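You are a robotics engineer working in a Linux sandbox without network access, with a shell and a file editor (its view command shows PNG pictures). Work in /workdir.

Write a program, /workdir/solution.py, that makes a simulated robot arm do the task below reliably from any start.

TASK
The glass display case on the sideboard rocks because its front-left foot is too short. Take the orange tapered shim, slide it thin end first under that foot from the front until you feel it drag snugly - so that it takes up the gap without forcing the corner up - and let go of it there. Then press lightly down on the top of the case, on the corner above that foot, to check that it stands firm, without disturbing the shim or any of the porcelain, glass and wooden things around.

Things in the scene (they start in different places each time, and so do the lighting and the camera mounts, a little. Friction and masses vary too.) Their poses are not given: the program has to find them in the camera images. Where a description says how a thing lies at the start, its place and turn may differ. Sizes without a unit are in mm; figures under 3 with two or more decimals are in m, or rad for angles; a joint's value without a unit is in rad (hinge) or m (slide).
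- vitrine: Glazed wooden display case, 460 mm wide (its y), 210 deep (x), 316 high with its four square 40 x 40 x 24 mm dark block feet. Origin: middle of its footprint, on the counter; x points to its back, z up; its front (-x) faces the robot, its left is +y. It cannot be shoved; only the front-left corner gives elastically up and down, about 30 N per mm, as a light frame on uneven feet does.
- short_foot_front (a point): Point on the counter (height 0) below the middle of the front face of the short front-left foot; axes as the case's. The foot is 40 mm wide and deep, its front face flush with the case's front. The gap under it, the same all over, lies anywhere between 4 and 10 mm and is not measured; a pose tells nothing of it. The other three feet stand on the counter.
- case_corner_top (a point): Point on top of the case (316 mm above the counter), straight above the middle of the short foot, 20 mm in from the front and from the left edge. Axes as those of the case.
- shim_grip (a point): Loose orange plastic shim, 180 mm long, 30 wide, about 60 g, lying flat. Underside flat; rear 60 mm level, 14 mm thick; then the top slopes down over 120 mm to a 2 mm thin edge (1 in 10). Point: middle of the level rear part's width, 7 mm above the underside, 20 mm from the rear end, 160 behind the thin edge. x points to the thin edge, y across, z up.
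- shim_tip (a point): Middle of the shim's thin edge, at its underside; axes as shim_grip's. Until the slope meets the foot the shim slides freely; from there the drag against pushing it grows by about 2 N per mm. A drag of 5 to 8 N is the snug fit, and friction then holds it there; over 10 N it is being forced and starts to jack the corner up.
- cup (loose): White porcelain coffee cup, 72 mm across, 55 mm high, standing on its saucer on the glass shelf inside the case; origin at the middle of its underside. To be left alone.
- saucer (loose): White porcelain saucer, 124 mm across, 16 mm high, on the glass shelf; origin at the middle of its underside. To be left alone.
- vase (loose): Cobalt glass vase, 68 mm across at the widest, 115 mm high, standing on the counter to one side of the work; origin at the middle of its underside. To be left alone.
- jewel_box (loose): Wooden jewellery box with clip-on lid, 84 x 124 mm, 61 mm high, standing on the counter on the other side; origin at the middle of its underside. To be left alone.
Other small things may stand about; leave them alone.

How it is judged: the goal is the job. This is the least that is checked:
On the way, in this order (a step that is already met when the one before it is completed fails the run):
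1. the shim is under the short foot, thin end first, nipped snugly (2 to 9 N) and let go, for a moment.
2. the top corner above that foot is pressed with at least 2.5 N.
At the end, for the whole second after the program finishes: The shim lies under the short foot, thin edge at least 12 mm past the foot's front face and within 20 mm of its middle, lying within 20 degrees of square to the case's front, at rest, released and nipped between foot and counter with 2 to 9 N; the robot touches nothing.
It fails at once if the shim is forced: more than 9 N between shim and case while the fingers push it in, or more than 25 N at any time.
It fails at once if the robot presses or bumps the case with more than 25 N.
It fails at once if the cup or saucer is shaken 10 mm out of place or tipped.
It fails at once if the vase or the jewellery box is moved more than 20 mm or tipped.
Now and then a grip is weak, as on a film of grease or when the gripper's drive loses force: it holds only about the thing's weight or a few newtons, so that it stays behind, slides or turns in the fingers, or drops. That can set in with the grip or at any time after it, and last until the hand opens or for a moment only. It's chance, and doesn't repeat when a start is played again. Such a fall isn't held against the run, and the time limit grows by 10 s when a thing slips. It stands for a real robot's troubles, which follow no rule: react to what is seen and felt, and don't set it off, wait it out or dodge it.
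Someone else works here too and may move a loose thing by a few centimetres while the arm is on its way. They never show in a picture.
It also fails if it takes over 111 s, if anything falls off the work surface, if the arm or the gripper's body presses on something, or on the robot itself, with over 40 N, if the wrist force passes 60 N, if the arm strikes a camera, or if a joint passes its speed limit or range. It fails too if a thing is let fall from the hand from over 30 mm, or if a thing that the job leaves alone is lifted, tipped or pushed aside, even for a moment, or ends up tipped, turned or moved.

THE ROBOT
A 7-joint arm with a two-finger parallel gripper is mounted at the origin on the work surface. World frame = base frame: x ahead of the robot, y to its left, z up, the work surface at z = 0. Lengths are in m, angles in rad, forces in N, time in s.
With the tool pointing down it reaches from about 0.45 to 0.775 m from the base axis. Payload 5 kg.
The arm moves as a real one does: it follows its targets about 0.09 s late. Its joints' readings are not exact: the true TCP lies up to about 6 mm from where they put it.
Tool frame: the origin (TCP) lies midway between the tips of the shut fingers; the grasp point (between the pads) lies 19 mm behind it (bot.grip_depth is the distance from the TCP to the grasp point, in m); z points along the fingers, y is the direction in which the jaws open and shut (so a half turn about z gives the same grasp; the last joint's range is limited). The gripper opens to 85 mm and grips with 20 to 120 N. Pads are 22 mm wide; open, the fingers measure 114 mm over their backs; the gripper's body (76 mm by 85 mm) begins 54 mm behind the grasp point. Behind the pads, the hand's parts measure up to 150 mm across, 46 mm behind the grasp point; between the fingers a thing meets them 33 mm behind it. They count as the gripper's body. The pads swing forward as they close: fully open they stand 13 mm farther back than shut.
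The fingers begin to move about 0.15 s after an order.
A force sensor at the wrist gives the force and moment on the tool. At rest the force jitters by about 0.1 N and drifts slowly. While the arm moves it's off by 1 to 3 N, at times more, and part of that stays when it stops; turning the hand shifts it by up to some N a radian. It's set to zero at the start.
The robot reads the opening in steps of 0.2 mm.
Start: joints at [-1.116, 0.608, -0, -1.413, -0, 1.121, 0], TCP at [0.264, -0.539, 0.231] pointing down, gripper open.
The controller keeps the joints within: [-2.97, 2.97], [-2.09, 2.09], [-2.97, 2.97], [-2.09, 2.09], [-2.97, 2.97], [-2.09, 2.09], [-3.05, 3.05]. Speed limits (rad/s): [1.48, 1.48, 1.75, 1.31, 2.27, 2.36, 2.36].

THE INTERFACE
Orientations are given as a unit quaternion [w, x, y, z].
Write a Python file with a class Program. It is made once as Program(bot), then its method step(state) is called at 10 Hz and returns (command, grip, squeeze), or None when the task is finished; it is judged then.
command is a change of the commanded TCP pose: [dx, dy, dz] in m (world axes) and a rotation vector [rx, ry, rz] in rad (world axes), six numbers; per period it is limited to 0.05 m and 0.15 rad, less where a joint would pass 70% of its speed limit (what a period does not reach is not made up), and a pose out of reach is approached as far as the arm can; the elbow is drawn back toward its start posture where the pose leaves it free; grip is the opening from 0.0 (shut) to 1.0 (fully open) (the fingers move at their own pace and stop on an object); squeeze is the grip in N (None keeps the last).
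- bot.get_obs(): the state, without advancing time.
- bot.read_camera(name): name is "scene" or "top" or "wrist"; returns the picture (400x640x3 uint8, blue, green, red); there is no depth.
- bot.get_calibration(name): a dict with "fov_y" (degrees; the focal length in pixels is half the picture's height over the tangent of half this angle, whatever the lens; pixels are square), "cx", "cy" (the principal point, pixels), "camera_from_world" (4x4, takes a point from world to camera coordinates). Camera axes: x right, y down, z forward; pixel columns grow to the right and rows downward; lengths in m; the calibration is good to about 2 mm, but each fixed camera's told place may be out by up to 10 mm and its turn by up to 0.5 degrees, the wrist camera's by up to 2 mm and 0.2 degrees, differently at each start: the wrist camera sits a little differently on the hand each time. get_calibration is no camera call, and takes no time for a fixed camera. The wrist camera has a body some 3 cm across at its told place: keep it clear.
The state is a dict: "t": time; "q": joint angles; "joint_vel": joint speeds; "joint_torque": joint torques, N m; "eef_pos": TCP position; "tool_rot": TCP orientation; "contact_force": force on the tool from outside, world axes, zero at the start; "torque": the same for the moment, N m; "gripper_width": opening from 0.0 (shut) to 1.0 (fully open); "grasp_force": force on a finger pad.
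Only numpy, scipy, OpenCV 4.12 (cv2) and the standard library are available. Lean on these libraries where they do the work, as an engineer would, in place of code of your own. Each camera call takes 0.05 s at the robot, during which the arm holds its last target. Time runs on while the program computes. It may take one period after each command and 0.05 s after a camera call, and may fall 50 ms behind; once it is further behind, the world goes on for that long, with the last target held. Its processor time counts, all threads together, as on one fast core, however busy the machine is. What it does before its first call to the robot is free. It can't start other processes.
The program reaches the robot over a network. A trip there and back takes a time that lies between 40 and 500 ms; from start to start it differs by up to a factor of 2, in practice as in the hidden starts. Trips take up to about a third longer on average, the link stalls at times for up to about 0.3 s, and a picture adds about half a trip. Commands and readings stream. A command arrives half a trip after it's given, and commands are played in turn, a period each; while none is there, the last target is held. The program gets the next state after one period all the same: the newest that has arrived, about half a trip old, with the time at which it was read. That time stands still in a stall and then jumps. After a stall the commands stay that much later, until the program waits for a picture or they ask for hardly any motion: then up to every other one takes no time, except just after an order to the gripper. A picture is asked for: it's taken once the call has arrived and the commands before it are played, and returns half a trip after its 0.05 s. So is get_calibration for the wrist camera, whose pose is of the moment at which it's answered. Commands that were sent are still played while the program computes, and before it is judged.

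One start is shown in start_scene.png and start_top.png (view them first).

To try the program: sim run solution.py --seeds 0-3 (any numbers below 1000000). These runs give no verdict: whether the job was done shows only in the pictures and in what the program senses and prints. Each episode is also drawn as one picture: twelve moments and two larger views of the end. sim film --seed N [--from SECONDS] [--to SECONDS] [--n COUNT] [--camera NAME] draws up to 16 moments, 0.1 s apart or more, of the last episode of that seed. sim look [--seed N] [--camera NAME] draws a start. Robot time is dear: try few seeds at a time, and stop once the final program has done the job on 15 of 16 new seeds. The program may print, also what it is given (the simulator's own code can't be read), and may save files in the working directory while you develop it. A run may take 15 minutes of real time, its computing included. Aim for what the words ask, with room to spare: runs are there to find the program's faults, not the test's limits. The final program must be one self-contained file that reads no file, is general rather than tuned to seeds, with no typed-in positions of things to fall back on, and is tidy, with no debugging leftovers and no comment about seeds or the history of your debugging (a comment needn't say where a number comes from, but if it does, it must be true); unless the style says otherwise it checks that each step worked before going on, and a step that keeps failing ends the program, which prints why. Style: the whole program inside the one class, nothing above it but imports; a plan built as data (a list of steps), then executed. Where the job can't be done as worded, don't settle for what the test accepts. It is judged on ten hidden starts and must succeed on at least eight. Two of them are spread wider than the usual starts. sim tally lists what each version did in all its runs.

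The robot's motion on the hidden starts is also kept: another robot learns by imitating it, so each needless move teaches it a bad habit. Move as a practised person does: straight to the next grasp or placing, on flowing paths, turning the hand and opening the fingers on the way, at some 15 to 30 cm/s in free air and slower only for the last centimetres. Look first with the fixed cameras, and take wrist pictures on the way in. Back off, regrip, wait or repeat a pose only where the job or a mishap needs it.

View /workdir/start_scene.png

View /workdir/start_top.png

```bash
cd /workdir; ls -la; sim --help; sim run --help; sim look --help; sim film --help; nproc; python3 -V
```

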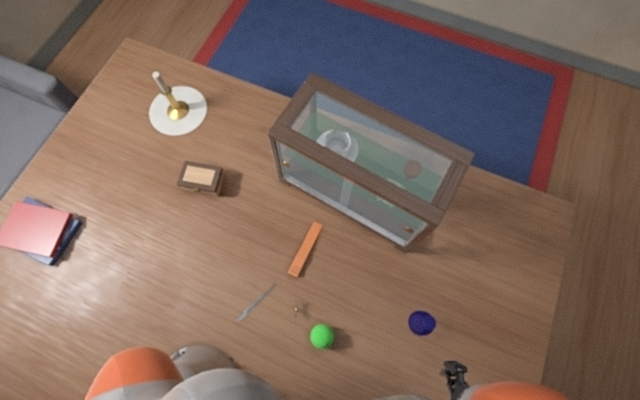

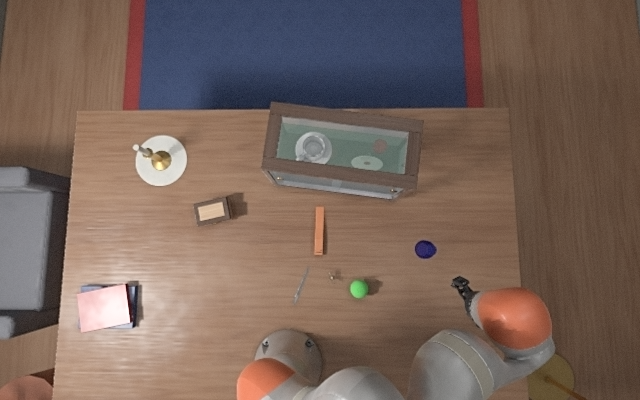

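```text
total 672
drwxr-xr-x  3 agent agent   4096 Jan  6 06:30 .
drwxr-xr-x 23 root  root    4096 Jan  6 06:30 ..
drwxr-xr-x  2 agent agent   4096 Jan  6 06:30 pics
-rw-r--r--  1 agent agent 338173 Jan  1  1970 start_scene.png
-rw-r--r--  1 agent agent 333474 Jan  1  1970 start_top.png
usage: sim [-h] {run,look,film,tally} ...

positional arguments:
  {run,look,film,tally}

options:
  -h, --help            show this help message and exit
usage: sim run [-h] [--seeds SEEDS] [--film] program

positional arguments:
  program

options:
  -h, --help     show this help message and exit
  --seeds SEEDS
  --film
usage: sim look [-h] [--seed SEED] [--camera CAMERA]

options:
  -h, --help       show this help message and exit
  --seed SEED
  --camera CAMERA
usage: sim film [-h] [--seed SEED] [--from START] [--to STOP] [--n N]
                [--camera CAMERA]

options:
  -h, --help       show this help message and exit
  --seed SEED
  --from START
  --to STOP
  --n N
  --camera CAMERA
4
Python 3.13.15
```

```bash
cd /workdir; mkdir -p data; cat > probe.py <<'E'
import numpy as np, cv2, pickle, time, os
class Program:
    def __init__(s, bot):
        s.bot=bot
        d={}
        d['obs']=bot.get_obs()
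        for n in ['scene','top','wrist']:
            d[n]=bot.read_camera(n); d[n+'_cal']=bot.get_calibration(n)
            print(n,d[n+'_cal'],bot.get_obs()['t'])
        print(d['obs'], bot.grip_depth, dir(bot))
        k=len(os.listdir('data'))
        pickle.dump(d,open(f'data/p{k}.pkl','wb'))
    def step(s,state):
        return None
E
sim run probe.py --seeds 0-1; ls data pics; sim look --seed 2; ls pics
```

```text
seed 0: ran (2.89 s)
  peaks (forces smoothed over 0.04 s; joint_speed as a share of its limit): {'wrist_N': 0.03, 'joint_speed': 0.0}
  printed:
    scene {'fov_y': 57.703439784823914, 'cx': 314.69416681441095, 'cy': 197.18898837299682, 'camera_from_world': array([[ 0.34460263, -0.93872391, -0.0068154 , -0.29101394],
           [-0.89342801, -0.32572879, -0.30933338,  0.52024026],
           [ 0.28815867,  0.11268617, -0.95092924,  1.01008234],
           [ 0.        ,  0.        ,  0.        ,  1.        ]])} 0.3083
    top {'fov_y': 58.38528608964322, 'cx': 314.2676366053198, 'cy': 198.23282830077187, 'camera_from_world': array([[-0.01016819, -0.99994709,  0.00156018, -0.11415845],
           [-0.99048286,  0.00985775, -0.13728265,  0.59823123],
           [ 0.13726001, -0.00294125, -0.99053069,  1.25526265],
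           [ 0.        ,  0.        ,  0.        ,  1.        ]])} 0.75
    wrist {'fov_y': 64.283447285228, 'cx': 318.42934042238943, 'cy': 198.24893676070135, 'camera_from_world': array([[-8.98170161e-01, -4.39647395e-01,  7.28709153e-04,
            -6.17780494e-03],
           [-4.16992580e-01,  8.52410759e-01,  3.15456949e-01,
             5.27067302e-01],
           [-1.39310985e-01,  2.83030152e-01, -9.48939609e-01,
             5.70144586e-01],
           [ 0.00000000e+00,  0.00000000e+00,  0.00000000e+00,
             1.00000000e+00]])} 1.45
    {'t': 0.0, 'q': array([-1.11600147e+00,  6.07799330e-01,  2.77377653e-06, -1.41319905e+00,
            4.00516154e-08,  1.12059618e+00,  2.83983409e-06]), 'joint_vel': array([-0.00331022, -0.00135231, -0.00266479, -0.00018647,  0.00166928,
            0.00500772,  0.00043828]), 'joint_torque': array([-6.96311351e-03, -5.85157797e+01, -5.03822184e-01,  2.38475299e+01,
           -6.43282986e-01,  3.89399054e-03,  6.30444569e-03]), 'eef_pos': array([ 0.26356353, -0.53900037,  0.23132184]), 'tool_rot': array([-1.19295757e-06,  8.48315245e-01, -5.29491497e-01, -3.81454257e-07]), 'contact_force': array([0., 0., 0.]), 'torque': array([-0.00446669, -0.00288922, -0.00671861]), 'grasp_force': 0.0, 'gripper_width': 1.0009953161592504} 0.0187 ['PlanningError', '__class__', '__delattr__', '__dict__', '__dir__', '__doc__', '__eq__', '__format__', '__ge__', '__getattribute__', '__getstate__', '__gt__', '__hash__', '__init__', '__init_subclass__', '__le__', '__lt__', '__module__', '__ne__', '__new__', '__reduce__', '__reduce_ex__', '__repr__', '__setattr__', '__sizeof__', '__str__', '__subclasshook__', '__weakref__', 'get_calibration', 'get_obs', 'grip_depth', 'read_camera']
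seed 1: ran (2.57 s)
  peaks (forces smoothed over 0.04 s; joint_speed as a share of its limit): {'wrist_N': 0.03, 'joint_speed': 0.0}
  printed:
    scene {'fov_y': 57.703439784823914, 'cx': 314.69416681441095, 'cy': 197.18898837299682, 'camera_from_world': array([[ 0.4493773 , -0.89334126, -0.00120188, -0.33630498],
           [-0.84190667, -0.42305348, -0.33499091,  0.49477783],
           [ 0.29875275,  0.15154918, -0.94222059,  0.96783475],
           [ 0.        ,  0.        ,  0.        ,  1.        ]])} 0.2583
    top {'fov_y': 58.38528608964322, 'cx': 314.2676366053198, 'cy': 198.23282830077187, 'camera_from_world': array([[-0.01984179, -0.99978303, -0.00633928, -0.08786546],
           [-0.98901108,  0.02055632, -0.14640533,  0.59111652],
           [ 0.14650387,  0.00336467, -0.98920437,  1.27130338],
           [ 0.        ,  0.        ,  0.        ,  1.        ]])} 0.6167
    wrist {'fov_y': 64.283447285228, 'cx': 318.42934042238943, 'cy': 198.24893676070135, 'camera_from_world': array([[-8.98170162e-01, -4.39647393e-01,  7.28710795e-04,
            -6.17937543e-03],
           [-4.16992616e-01,  8.52410837e-01,  3.15456691e-01,
             5.27067586e-01],
           [-1.39310873e-01,  2.83029920e-01, -9.48939695e-01,
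             5.70143413e-01],
           [ 0.00000000e+00,  0.00000000e+00,  0.00000000e+00,
             1.00000000e+00]])} 1.1667
    {'t': 0.0, 'q': array([-1.11599969e+00,  6.07800964e-01,  2.87856664e-07, -1.41320083e+00,
            5.43599173e-07,  1.12060089e+00, -6.83499784e-07]), 'joint_vel': array([-0.00282909, -0.00013041,  0.00361249,  0.00265987,  0.00208229,
            0.00251028,  0.0013809 ]), 'joint_torque': array([-6.04685360e-03, -5.85089619e+01, -5.00544598e-01,  2.38556458e+01,
           -6.37209738e-01,  6.51252025e-03,  6.19769659e-03]), 'eef_pos': array([ 0.26356226, -0.53899824,  0.23132022]), 'tool_rot': array([-2.93361591e-06,  8.48316051e-01, -5.29490205e-01, -4.08264577e-06]), 'contact_force': array([0., 0., 0.]), 'torque': array([ 0.00662999, -0.01516911,  0.00448793]), 'grasp_force': 0.0, 'gripper_width': 1.0009953161592504} 0.0187 ['PlanningError', '__class__', '__delattr__', '__dict__', '__dir__', '__doc__', '__eq__', '__format__', '__ge__', '__getattribute__', '__getstate__', '__gt__', '__hash__', '__init__', '__init_subclass__', '__le__', '__lt__', '__module__', '__ne__', '__new__', '__reduce__', '__reduce_ex__', '__repr__', '__setattr__', '__sizeof__', '__str__', '__subclasshook__', '__weakref__', 'get_calibration', 'get_obs', 'grip_depth', 'read_camera']
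2 run
data:
p0.pkl
p1.pkl

pics:
picture: /workdir/pics/look_1.png
look_1.png
```

```bash
cd /workdir; sed -i 's/print(n,d.*/pass/; s/print(d\[.obs.*/pass/' probe.py; sim run probe.py --seeds 2-11 | grep -c ran; ls data; cat > mont.py <<'E'
import pickle,cv2,numpy as np
D=[pickle.load(open(f'data/p{k}.pkl','rb')) for k in range(12)]
for n in ['top','scene']:
    cv2.imwrite(f'pics/m_{n}.png',np.vstack([np.hstack([D[3*r+c][n] for c in range(3)]) for r in range(4)]))
cv2.imwrite('pics/w.png',np.hstack([D[0]['wrist'],D[1]['wrist']]))
from scipy.spatial.transform import Rotation as R
np.set_printoptions(precision=4,suppress=True)
for d in D:
    o=d['obs'];T=np.eye(4);T[:3,:3]=R.from_quat(np.roll(o['tool_rot'],-1)).as_matrix();T[:3,3]=o['eef_pos']
    print([np.linalg.inv(d[n+'_cal']['camera_from_world'])[:3,3] for n in ['top','scene']])
print(np.linalg.inv(T)@np.linalg.inv(d['wrist_cal']['camera_from_world']));print(T)
E
python3 mont.py
```

View /workdir/pics/m_top.png

View /workdir/pics/m_scene.png

View /workdir/pics/w.png

```text
10
p0.pkl
p1.pkl
p10.pkl
p11.pkl
p2.pkl
p3.pkl
p4.pkl
p5.pkl
p6.pkl
p7.pkl
p8.pkl
p9.pkl
[array([ 0.3966, -0.1043,  1.3436]), array([ 0.2785, -0.2378,  1.0773])]
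[array([ 0.4191, -0.1164,  1.3257]), array([ 0.274 , -0.2175,  1.1195])]
[array([ 0.4116, -0.0892,  1.3533]), array([ 0.292 , -0.2082,  1.1013])]
[array([ 0.4241, -0.1058,  1.3534]), array([ 0.2926, -0.2227,  1.1028])]
[array([ 0.4087, -0.0937,  1.3341]), array([ 0.2823, -0.2272,  1.1037])]
[array([ 0.3985, -0.118 ,  1.3452]), array([ 0.2897, -0.1988,  1.1059])]
[array([ 0.4341, -0.1187,  1.3393]), array([ 0.2766, -0.22  ,  1.1114])]
[array([ 0.3924, -0.1158,  1.3286]), array([ 0.2672, -0.2314,  1.0779])]
[array([ 0.4306, -0.099 ,  1.3428]), array([ 0.3096, -0.2159,  1.0774])]
[array([ 0.4116, -0.104 ,  1.3502]), array([ 0.2791, -0.2083,  1.0903])]
[array([ 0.4358, -0.1177,  1.3547]), array([ 0.2771, -0.209 ,  1.1025])]
[array([ 0.4035, -0.1138,  1.3558]), array([ 0.268 , -0.2001,  1.1014])]
[[ 0.0004 -0.9489 -0.3154  0.08  ]
 [ 1.      0.0002  0.0008  0.0056]
 [-0.0007 -0.3154  0.9489 -0.1434]
 [ 0.      0.      0.      1.    ]]
[[ 0.4393 -0.8984 -0.      0.2636]
 [-0.8984 -0.4393  0.     -0.539 ]
 [-0.     -0.     -1.      0.2313]
 [ 0.      0.      0.      1.    ]]
```

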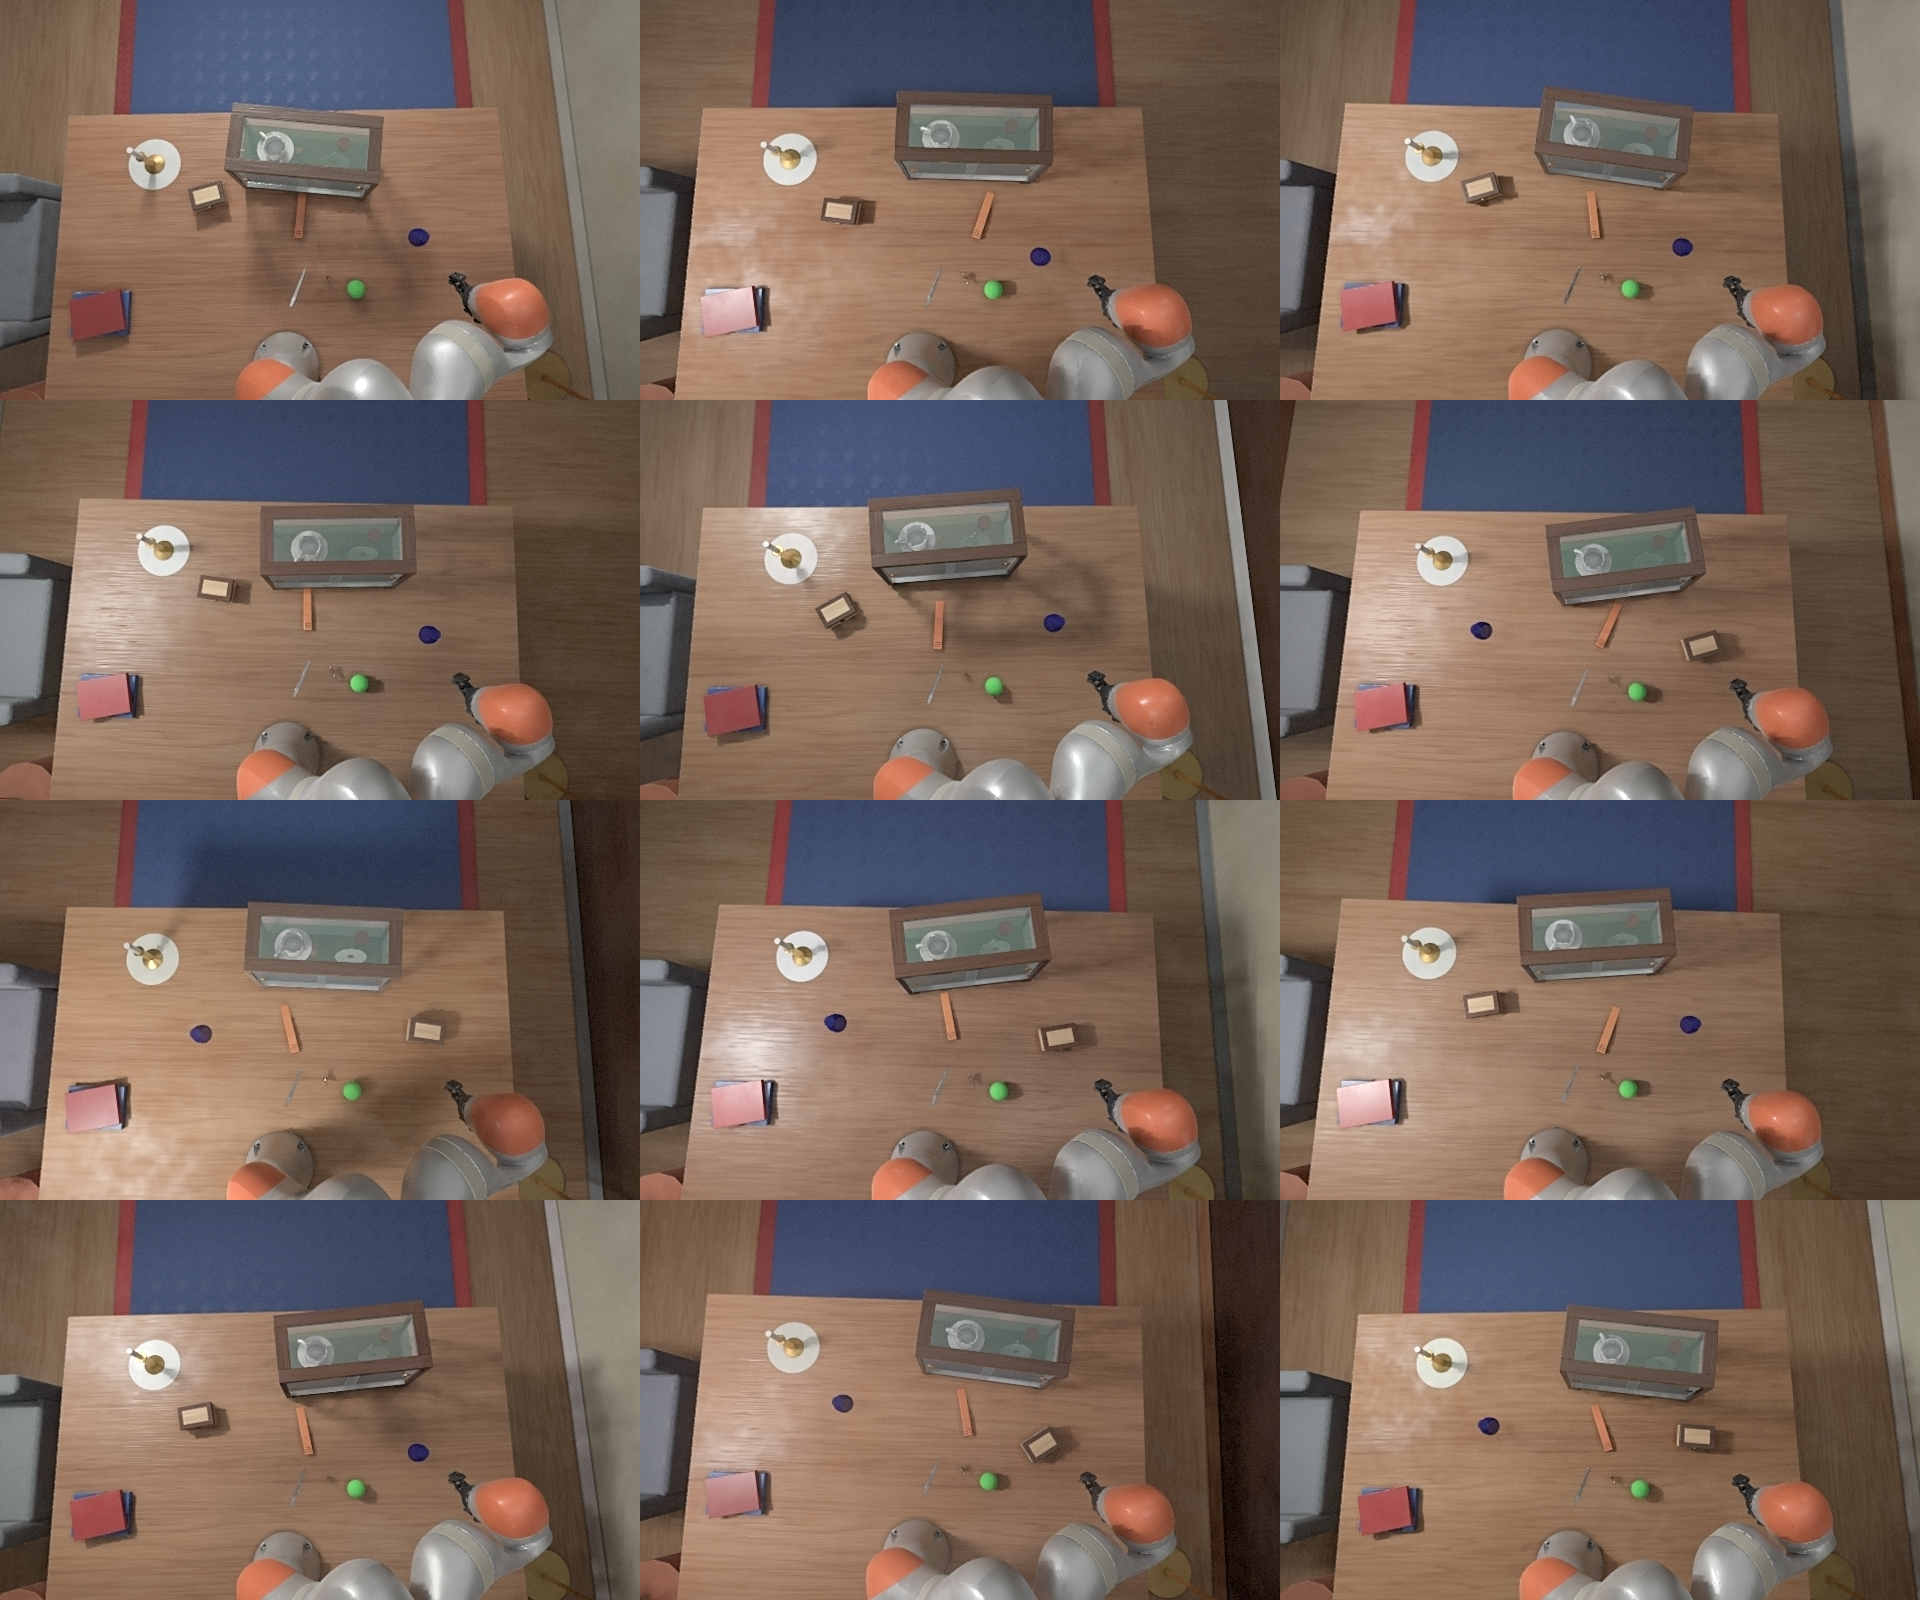

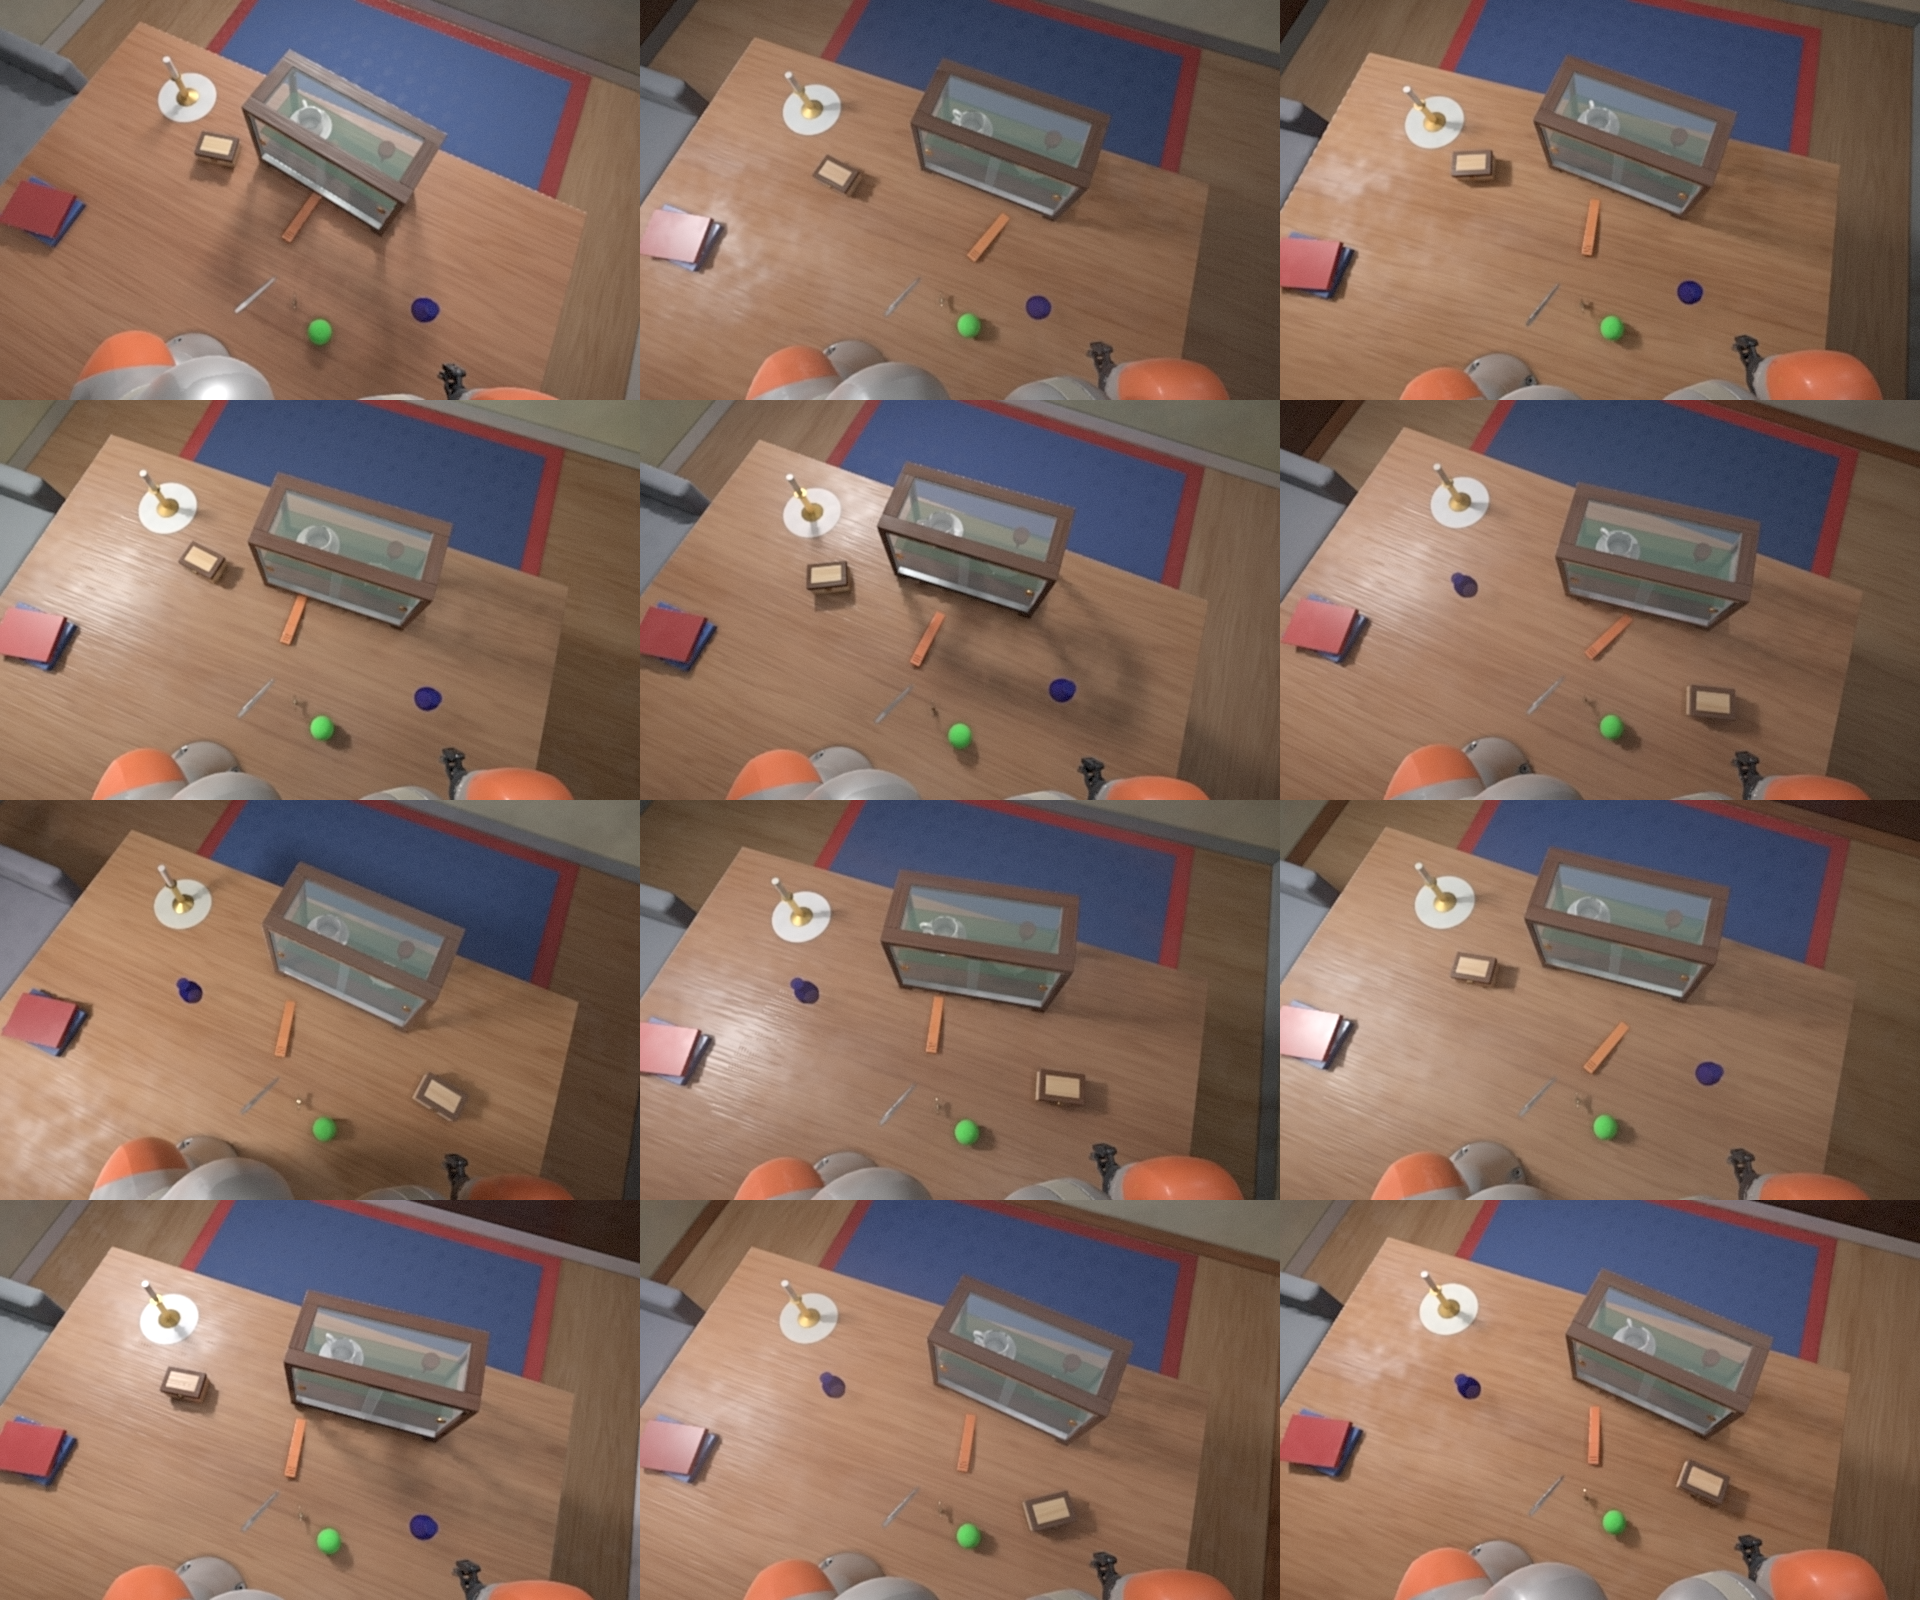

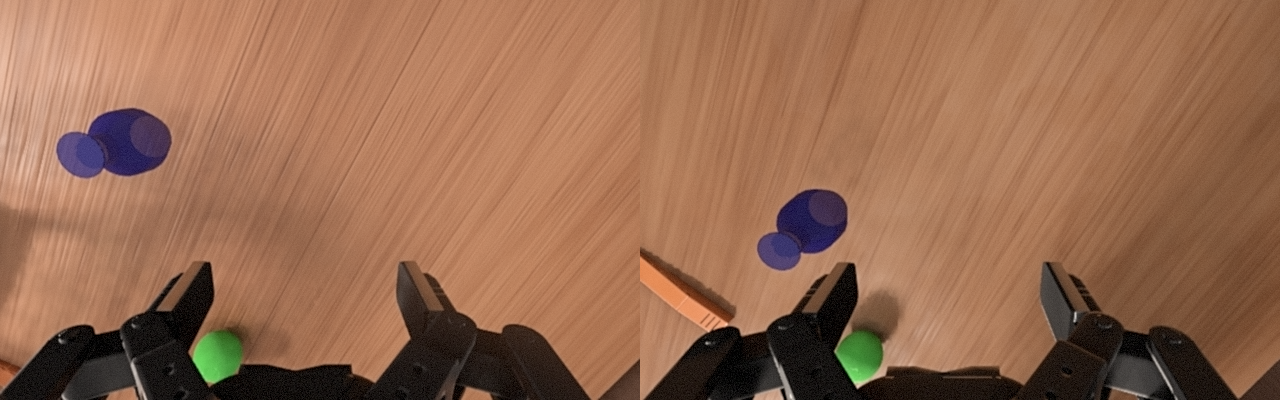

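```bash
cd /workdir; cat > util.py <<'E'
import pickle,cv2,numpy as np
np.set_printoptions(precision=4,suppress=True,linewidth=160)
def K(c):
    f=200/np.tan(np.radians(c['fov_y'])/2); return np.array([[f,0,c['cx']],[0,f,c['cy']],[0,0,1]])
def proj(c,P):
    T=c['camera_from_world'];p=(np.asarray(P)@T[:3,:3].T+T[:3,3])@K(c).T;return p[...,:2]/p[...,2:]
def rect(im,c,z,x0=.9,x1=.25,y0=.4,y1=-.5,r=.001):
    X,Y=np.meshgrid(np.arange(x0,x1,-r),np.arange(y0,y1,-r),indexing='ij')
    p=proj(c,np.stack([X,Y,0*X+z],-1)).astype(np.float32)
    return cv2.remap(im,p[...,0],p[...,1],cv2.INTER_CUBIC)
def load(k): return pickle.load(open(f'data/p{k}.pkl','rb'))
E
python3 -c "
from util import *
d=load(4)
cv2.imwrite('pics/a.png',np.vstack([np.hstack([rect(d[n],d[n+'_cal'],z) for n in ['top','scene']]) for z in [0,.316]]))
cv2.imwrite('pics/b.png',np.vstack([cv2.resize(load(k)['scene'][40:290,200:520],None,fx=4,fy=3,interpolation=cv2.INTER_CUBIC) for k in [4,1]]))
"
```

View /workdir/pics/a.png

View /workdir/pics/b.png

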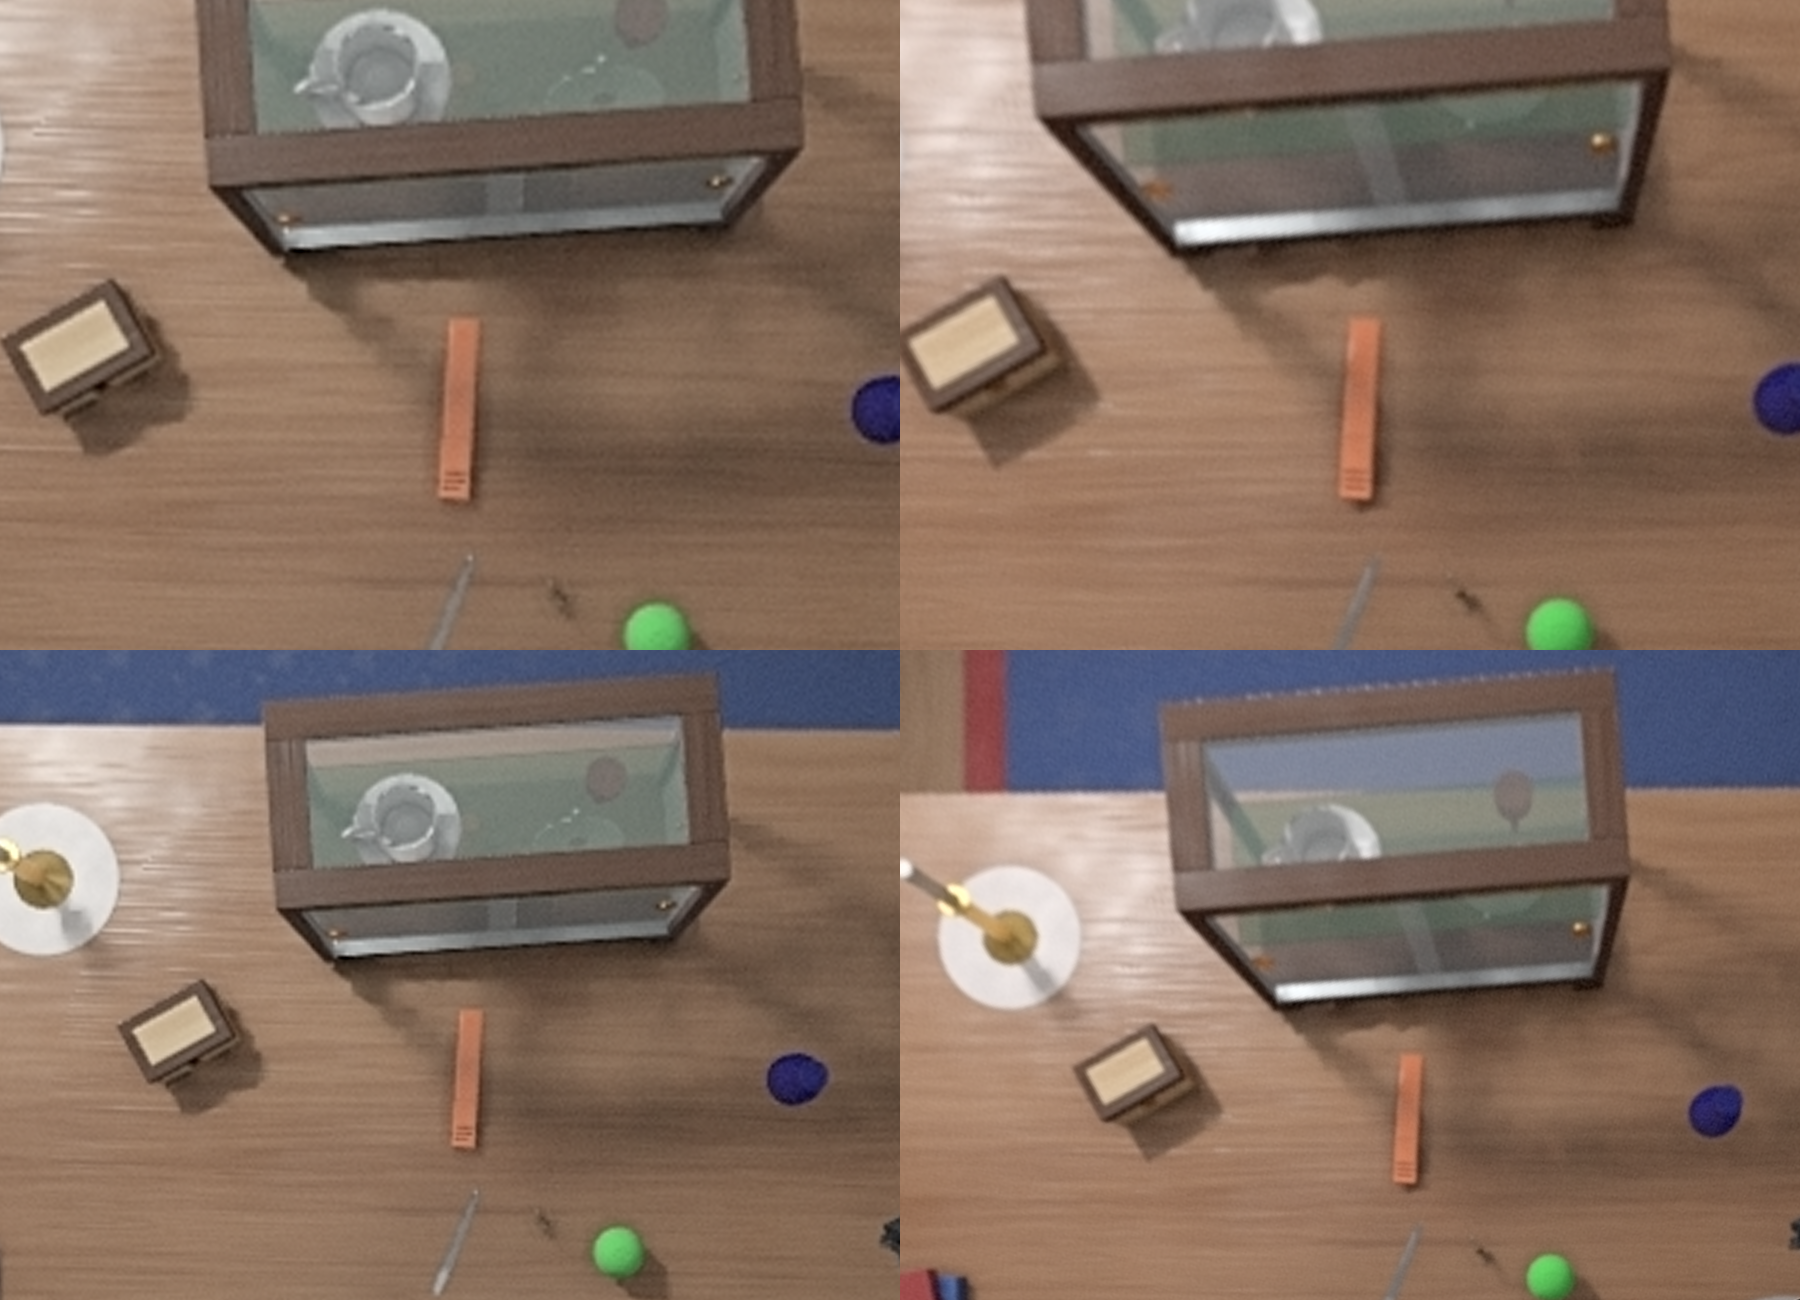

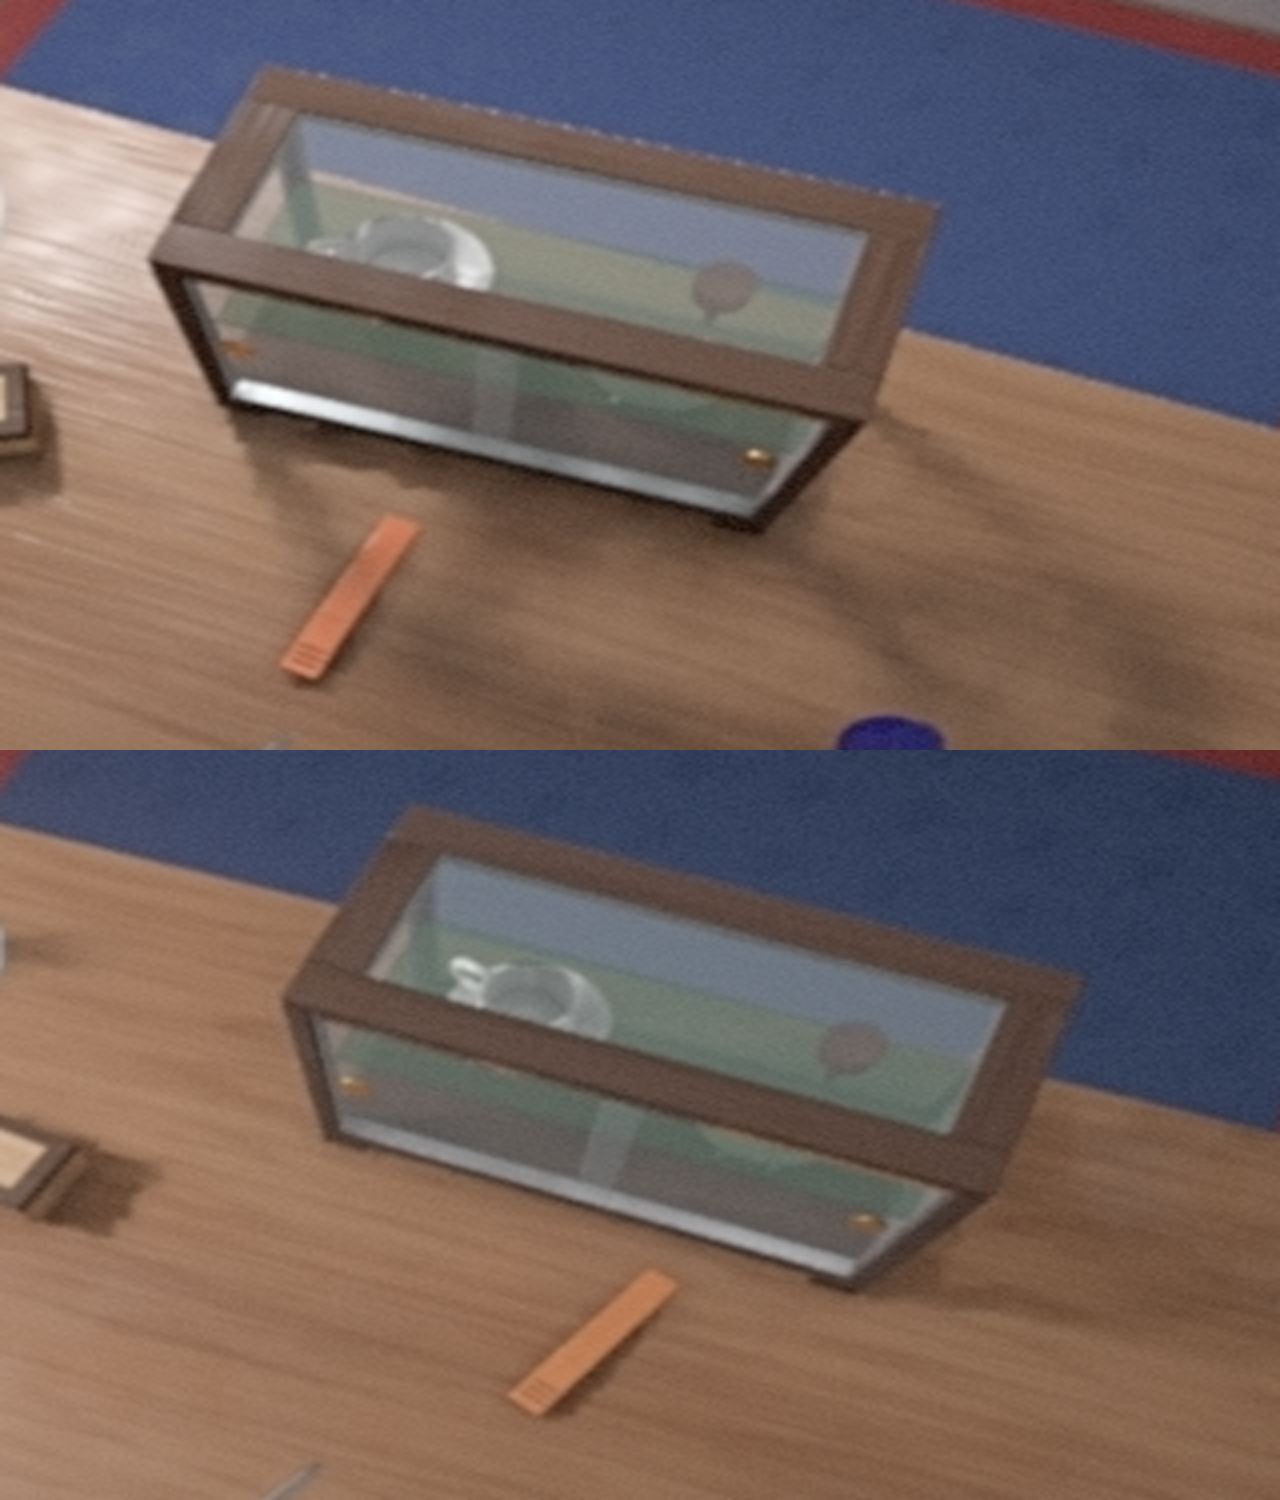

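```bash
cd /workdir; cat > coarse.py <<'E'
from util import *
import time
def feat(im):
    l=np.log(im.astype(np.float32)+8); return l
def match(F,r,x0,y0,yaws,mk):
    best=(-9,)
    for a in yaws:
        T=mk(a); m=cv2.matchTemplate(F,T,cv2.TM_CCORR); _,v,_,(j,i)=cv2.minMaxLoc(m)
        if v>best[0]: best=(v,x0-(i+T.shape[0]//2)*r,y0-(j+T.shape[1]//2)*r,np.degrees(a))
    return np.array(best)
def box(a,r,n,hx,hy):
    g=-(np.arange(-n,n+1))*r;X,Y=np.meshgrid(g,g,indexing='ij')
    u=X*np.cos(a)+Y*np.sin(a);v=-X*np.sin(a)+Y*np.cos(a)
    return (np.clip((hx-abs(u))/r+.5,0,1)*np.clip((hy-abs(v))/r+.5,0,1)).astype(np.float32)
def shimT(a):
    i=box(a,.003,40,.09,.015);o=box(a,.003,40,.1,.027)-i;return i/i.sum()-o/o.sum()
def caseT(a):
    i=box(a,.004,70,.07,.195);o=box(a,.004,70,.09,.215)-i;i=i-box(a,.004,70,.05,.175);return o/o.sum()-i/i.sum()
ims=[]
for k in range(12):
    d=load(k)
    for n in ['top','scene']:
        l=feat(d[n]);F=l[...,2]-l[...,0]*.5-l[...,1]*.5
        s=match(rect(F,d[n+'_cal'],.008,.85,.2,.45,-.55,.003),.003,.85,.45,np.radians(np.arange(-45,45,2)),shimT)
        c=match(rect(F,d[n+'_cal'],.316,1.15,.35,.5,-.7,.004),.004,1.15,.5,np.radians(np.arange(-25,25,1)),caseT)
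        a=np.radians(s[3]);g=s[1:3]-.07*np.array([np.cos(a),np.sin(a)]);a=np.radians(c[3]);f=c[1:3]+np.array([[np.cos(a),-np.sin(a)],[np.sin(a),np.cos(a)]])@[-.105,.21]
        print(k,n,s,c,'grip',g,np.hypot(*g).round(3),'foot',f)
        if k in(0,3,7):ims.append(np.clip(F*300,0,255).astype(np.uint8))
cv2.imwrite('pics/a.png',np.vstack([np.hstack(ims[i:i+2]) for i in (0,2,4)]))
E
python3 coarse.py
```

View /workdir/pics/a.png

```text
0 top [ 0.1076  0.532  -0.054  -7.    ] [ 0.1672  0.87   -0.34    7.    ] grip [ 0.4625 -0.0455] 0.465 foot [ 0.7402 -0.1444]
0 scene [ 0.1073  0.55   -0.048  -7.    ] [ 0.261  0.826 -0.36   1.   ] grip [ 0.4805 -0.0395] 0.482 foot [ 0.7174 -0.1519]
1 top [  0.111   0.538  -0.237 -17.   ] [ 0.2171  0.774  -0.176  -2.    ] grip [ 0.4711 -0.2165] 0.518 foot [0.6764 0.0375]
1 scene [  0.0925   0.577   -0.252  -13.    ] [ 0.2505  0.758  -0.18   -2.    ] grip [ 0.5088 -0.2363] 0.561 foot [0.6604 0.0335]
2 top [ 0.1233  0.541  -0.129   9.    ] [ 0.2002  0.778  -0.172  -7.    ] grip [ 0.4719 -0.14  ] 0.492 foot [0.6994 0.0492]
2 scene [ 0.1237  0.529  -0.12   11.    ] [0.2453 0.834  0.12   0.    ] grip [ 0.4603 -0.1334] 0.479 foot [0.729 0.33 ]
3 top [ 0.1491  0.535  -0.078   3.    ] [ 0.2016  0.722  -0.16    2.    ] grip [ 0.4651 -0.0817] 0.472 foot [0.6097 0.0462]
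3 scene [ 0.1759  0.538  -0.069   3.    ] [ 0.2376  0.834  -0.36    2.    ] grip [ 0.4681 -0.0727] 0.474 foot [ 0.7217 -0.1538]
4 top [ 0.1138  0.484  -0.066  -3.    ] [ 0.1656  0.762  -0.096   4.    ] grip [ 0.4141 -0.0623] 0.419 foot [0.6426 0.1062]
4 scene [ 0.1544  0.715   0.189  39.    ] [ 0.2493  0.834  -0.36    0.    ] grip [0.6606 0.1449] 0.676 foot [ 0.729 -0.15 ]
5 top [  0.1295   0.523   -0.168  -21.    ] [ 0.1808  0.706  -0.188   8.    ] grip [ 0.4576 -0.1429] 0.479 foot [0.5728 0.0053]
5 scene [  0.1327   0.532   -0.168  -19.    ] [0.2549 0.842  0.124  5.    ] grip [ 0.4658 -0.1452] 0.488 foot [0.7191 0.324 ]
6 top [ 0.0905  0.493  -0.039  19.    ] [ 0.1636  0.738  -0.144  -2.    ] grip [ 0.4268 -0.0618] 0.431 foot [0.6404 0.0695]
6 scene [ 0.1025  0.499  -0.03   19.    ] [0.2479 0.838  0.12   0.    ] grip [ 0.4328 -0.0528] 0.436 foot [0.733 0.33 ]
7 top [ 0.1407  0.55   -0.075  15.    ] [ 0.2396  0.742  -0.132   8.    ] grip [ 0.4824 -0.0931] 0.491 foot [0.6088 0.0613]
7 scene [ 0.1392  0.547  -0.069  13.    ] [ 0.2545  0.734  -0.132   8.    ] grip [ 0.4788 -0.0847] 0.486 foot [0.6008 0.0613]
8 top [  0.1154   0.481   -0.198  -17.    ] [ 0.2305  0.778  -0.124   5.    ] grip [ 0.4141 -0.1775] 0.451 foot [0.6551 0.076 ]
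8 scene [  0.1051   0.49    -0.198  -17.    ] [ 0.2549  0.778  -0.124   6.    ] grip [ 0.4231 -0.1775] 0.459 foot [0.6516 0.0739]
9 top [ 0.1225  0.487  -0.078  11.    ] [ 0.1916  0.738  -0.224   4.    ] grip [ 0.4183 -0.0914] 0.428 foot [ 0.6186 -0.0218]
9 scene [ 0.1377  0.472  -0.075  11.    ] [ 0.2511  0.722  -0.224   5.    ] grip [ 0.4033 -0.0884] 0.413 foot [ 0.5991 -0.024 ]
10 top [ 0.1048  0.565  -0.159  13.    ] [ 0.1651  0.742  -0.236  -6.    ] grip [ 0.4968 -0.1747] 0.527 foot [ 0.6595 -0.0162]
10 scene [ 0.1098  0.523  -0.162  11.    ] [0.2293 0.842  0.12   0.    ] grip [ 0.4543 -0.1754] 0.487 foot [0.737 0.33 ]
11 top [ 0.1239  0.475  -0.132  19.    ] [ 0.1621  0.87   -0.36    7.    ] grip [ 0.4088 -0.1548] 0.437 foot [ 0.7402 -0.1644]
11 scene [ 0.1359  0.478  -0.135  21.    ] [0.2826 0.822  0.116  0.    ] grip [ 0.4126 -0.1601] 0.443 foot [0.717 0.326]
```

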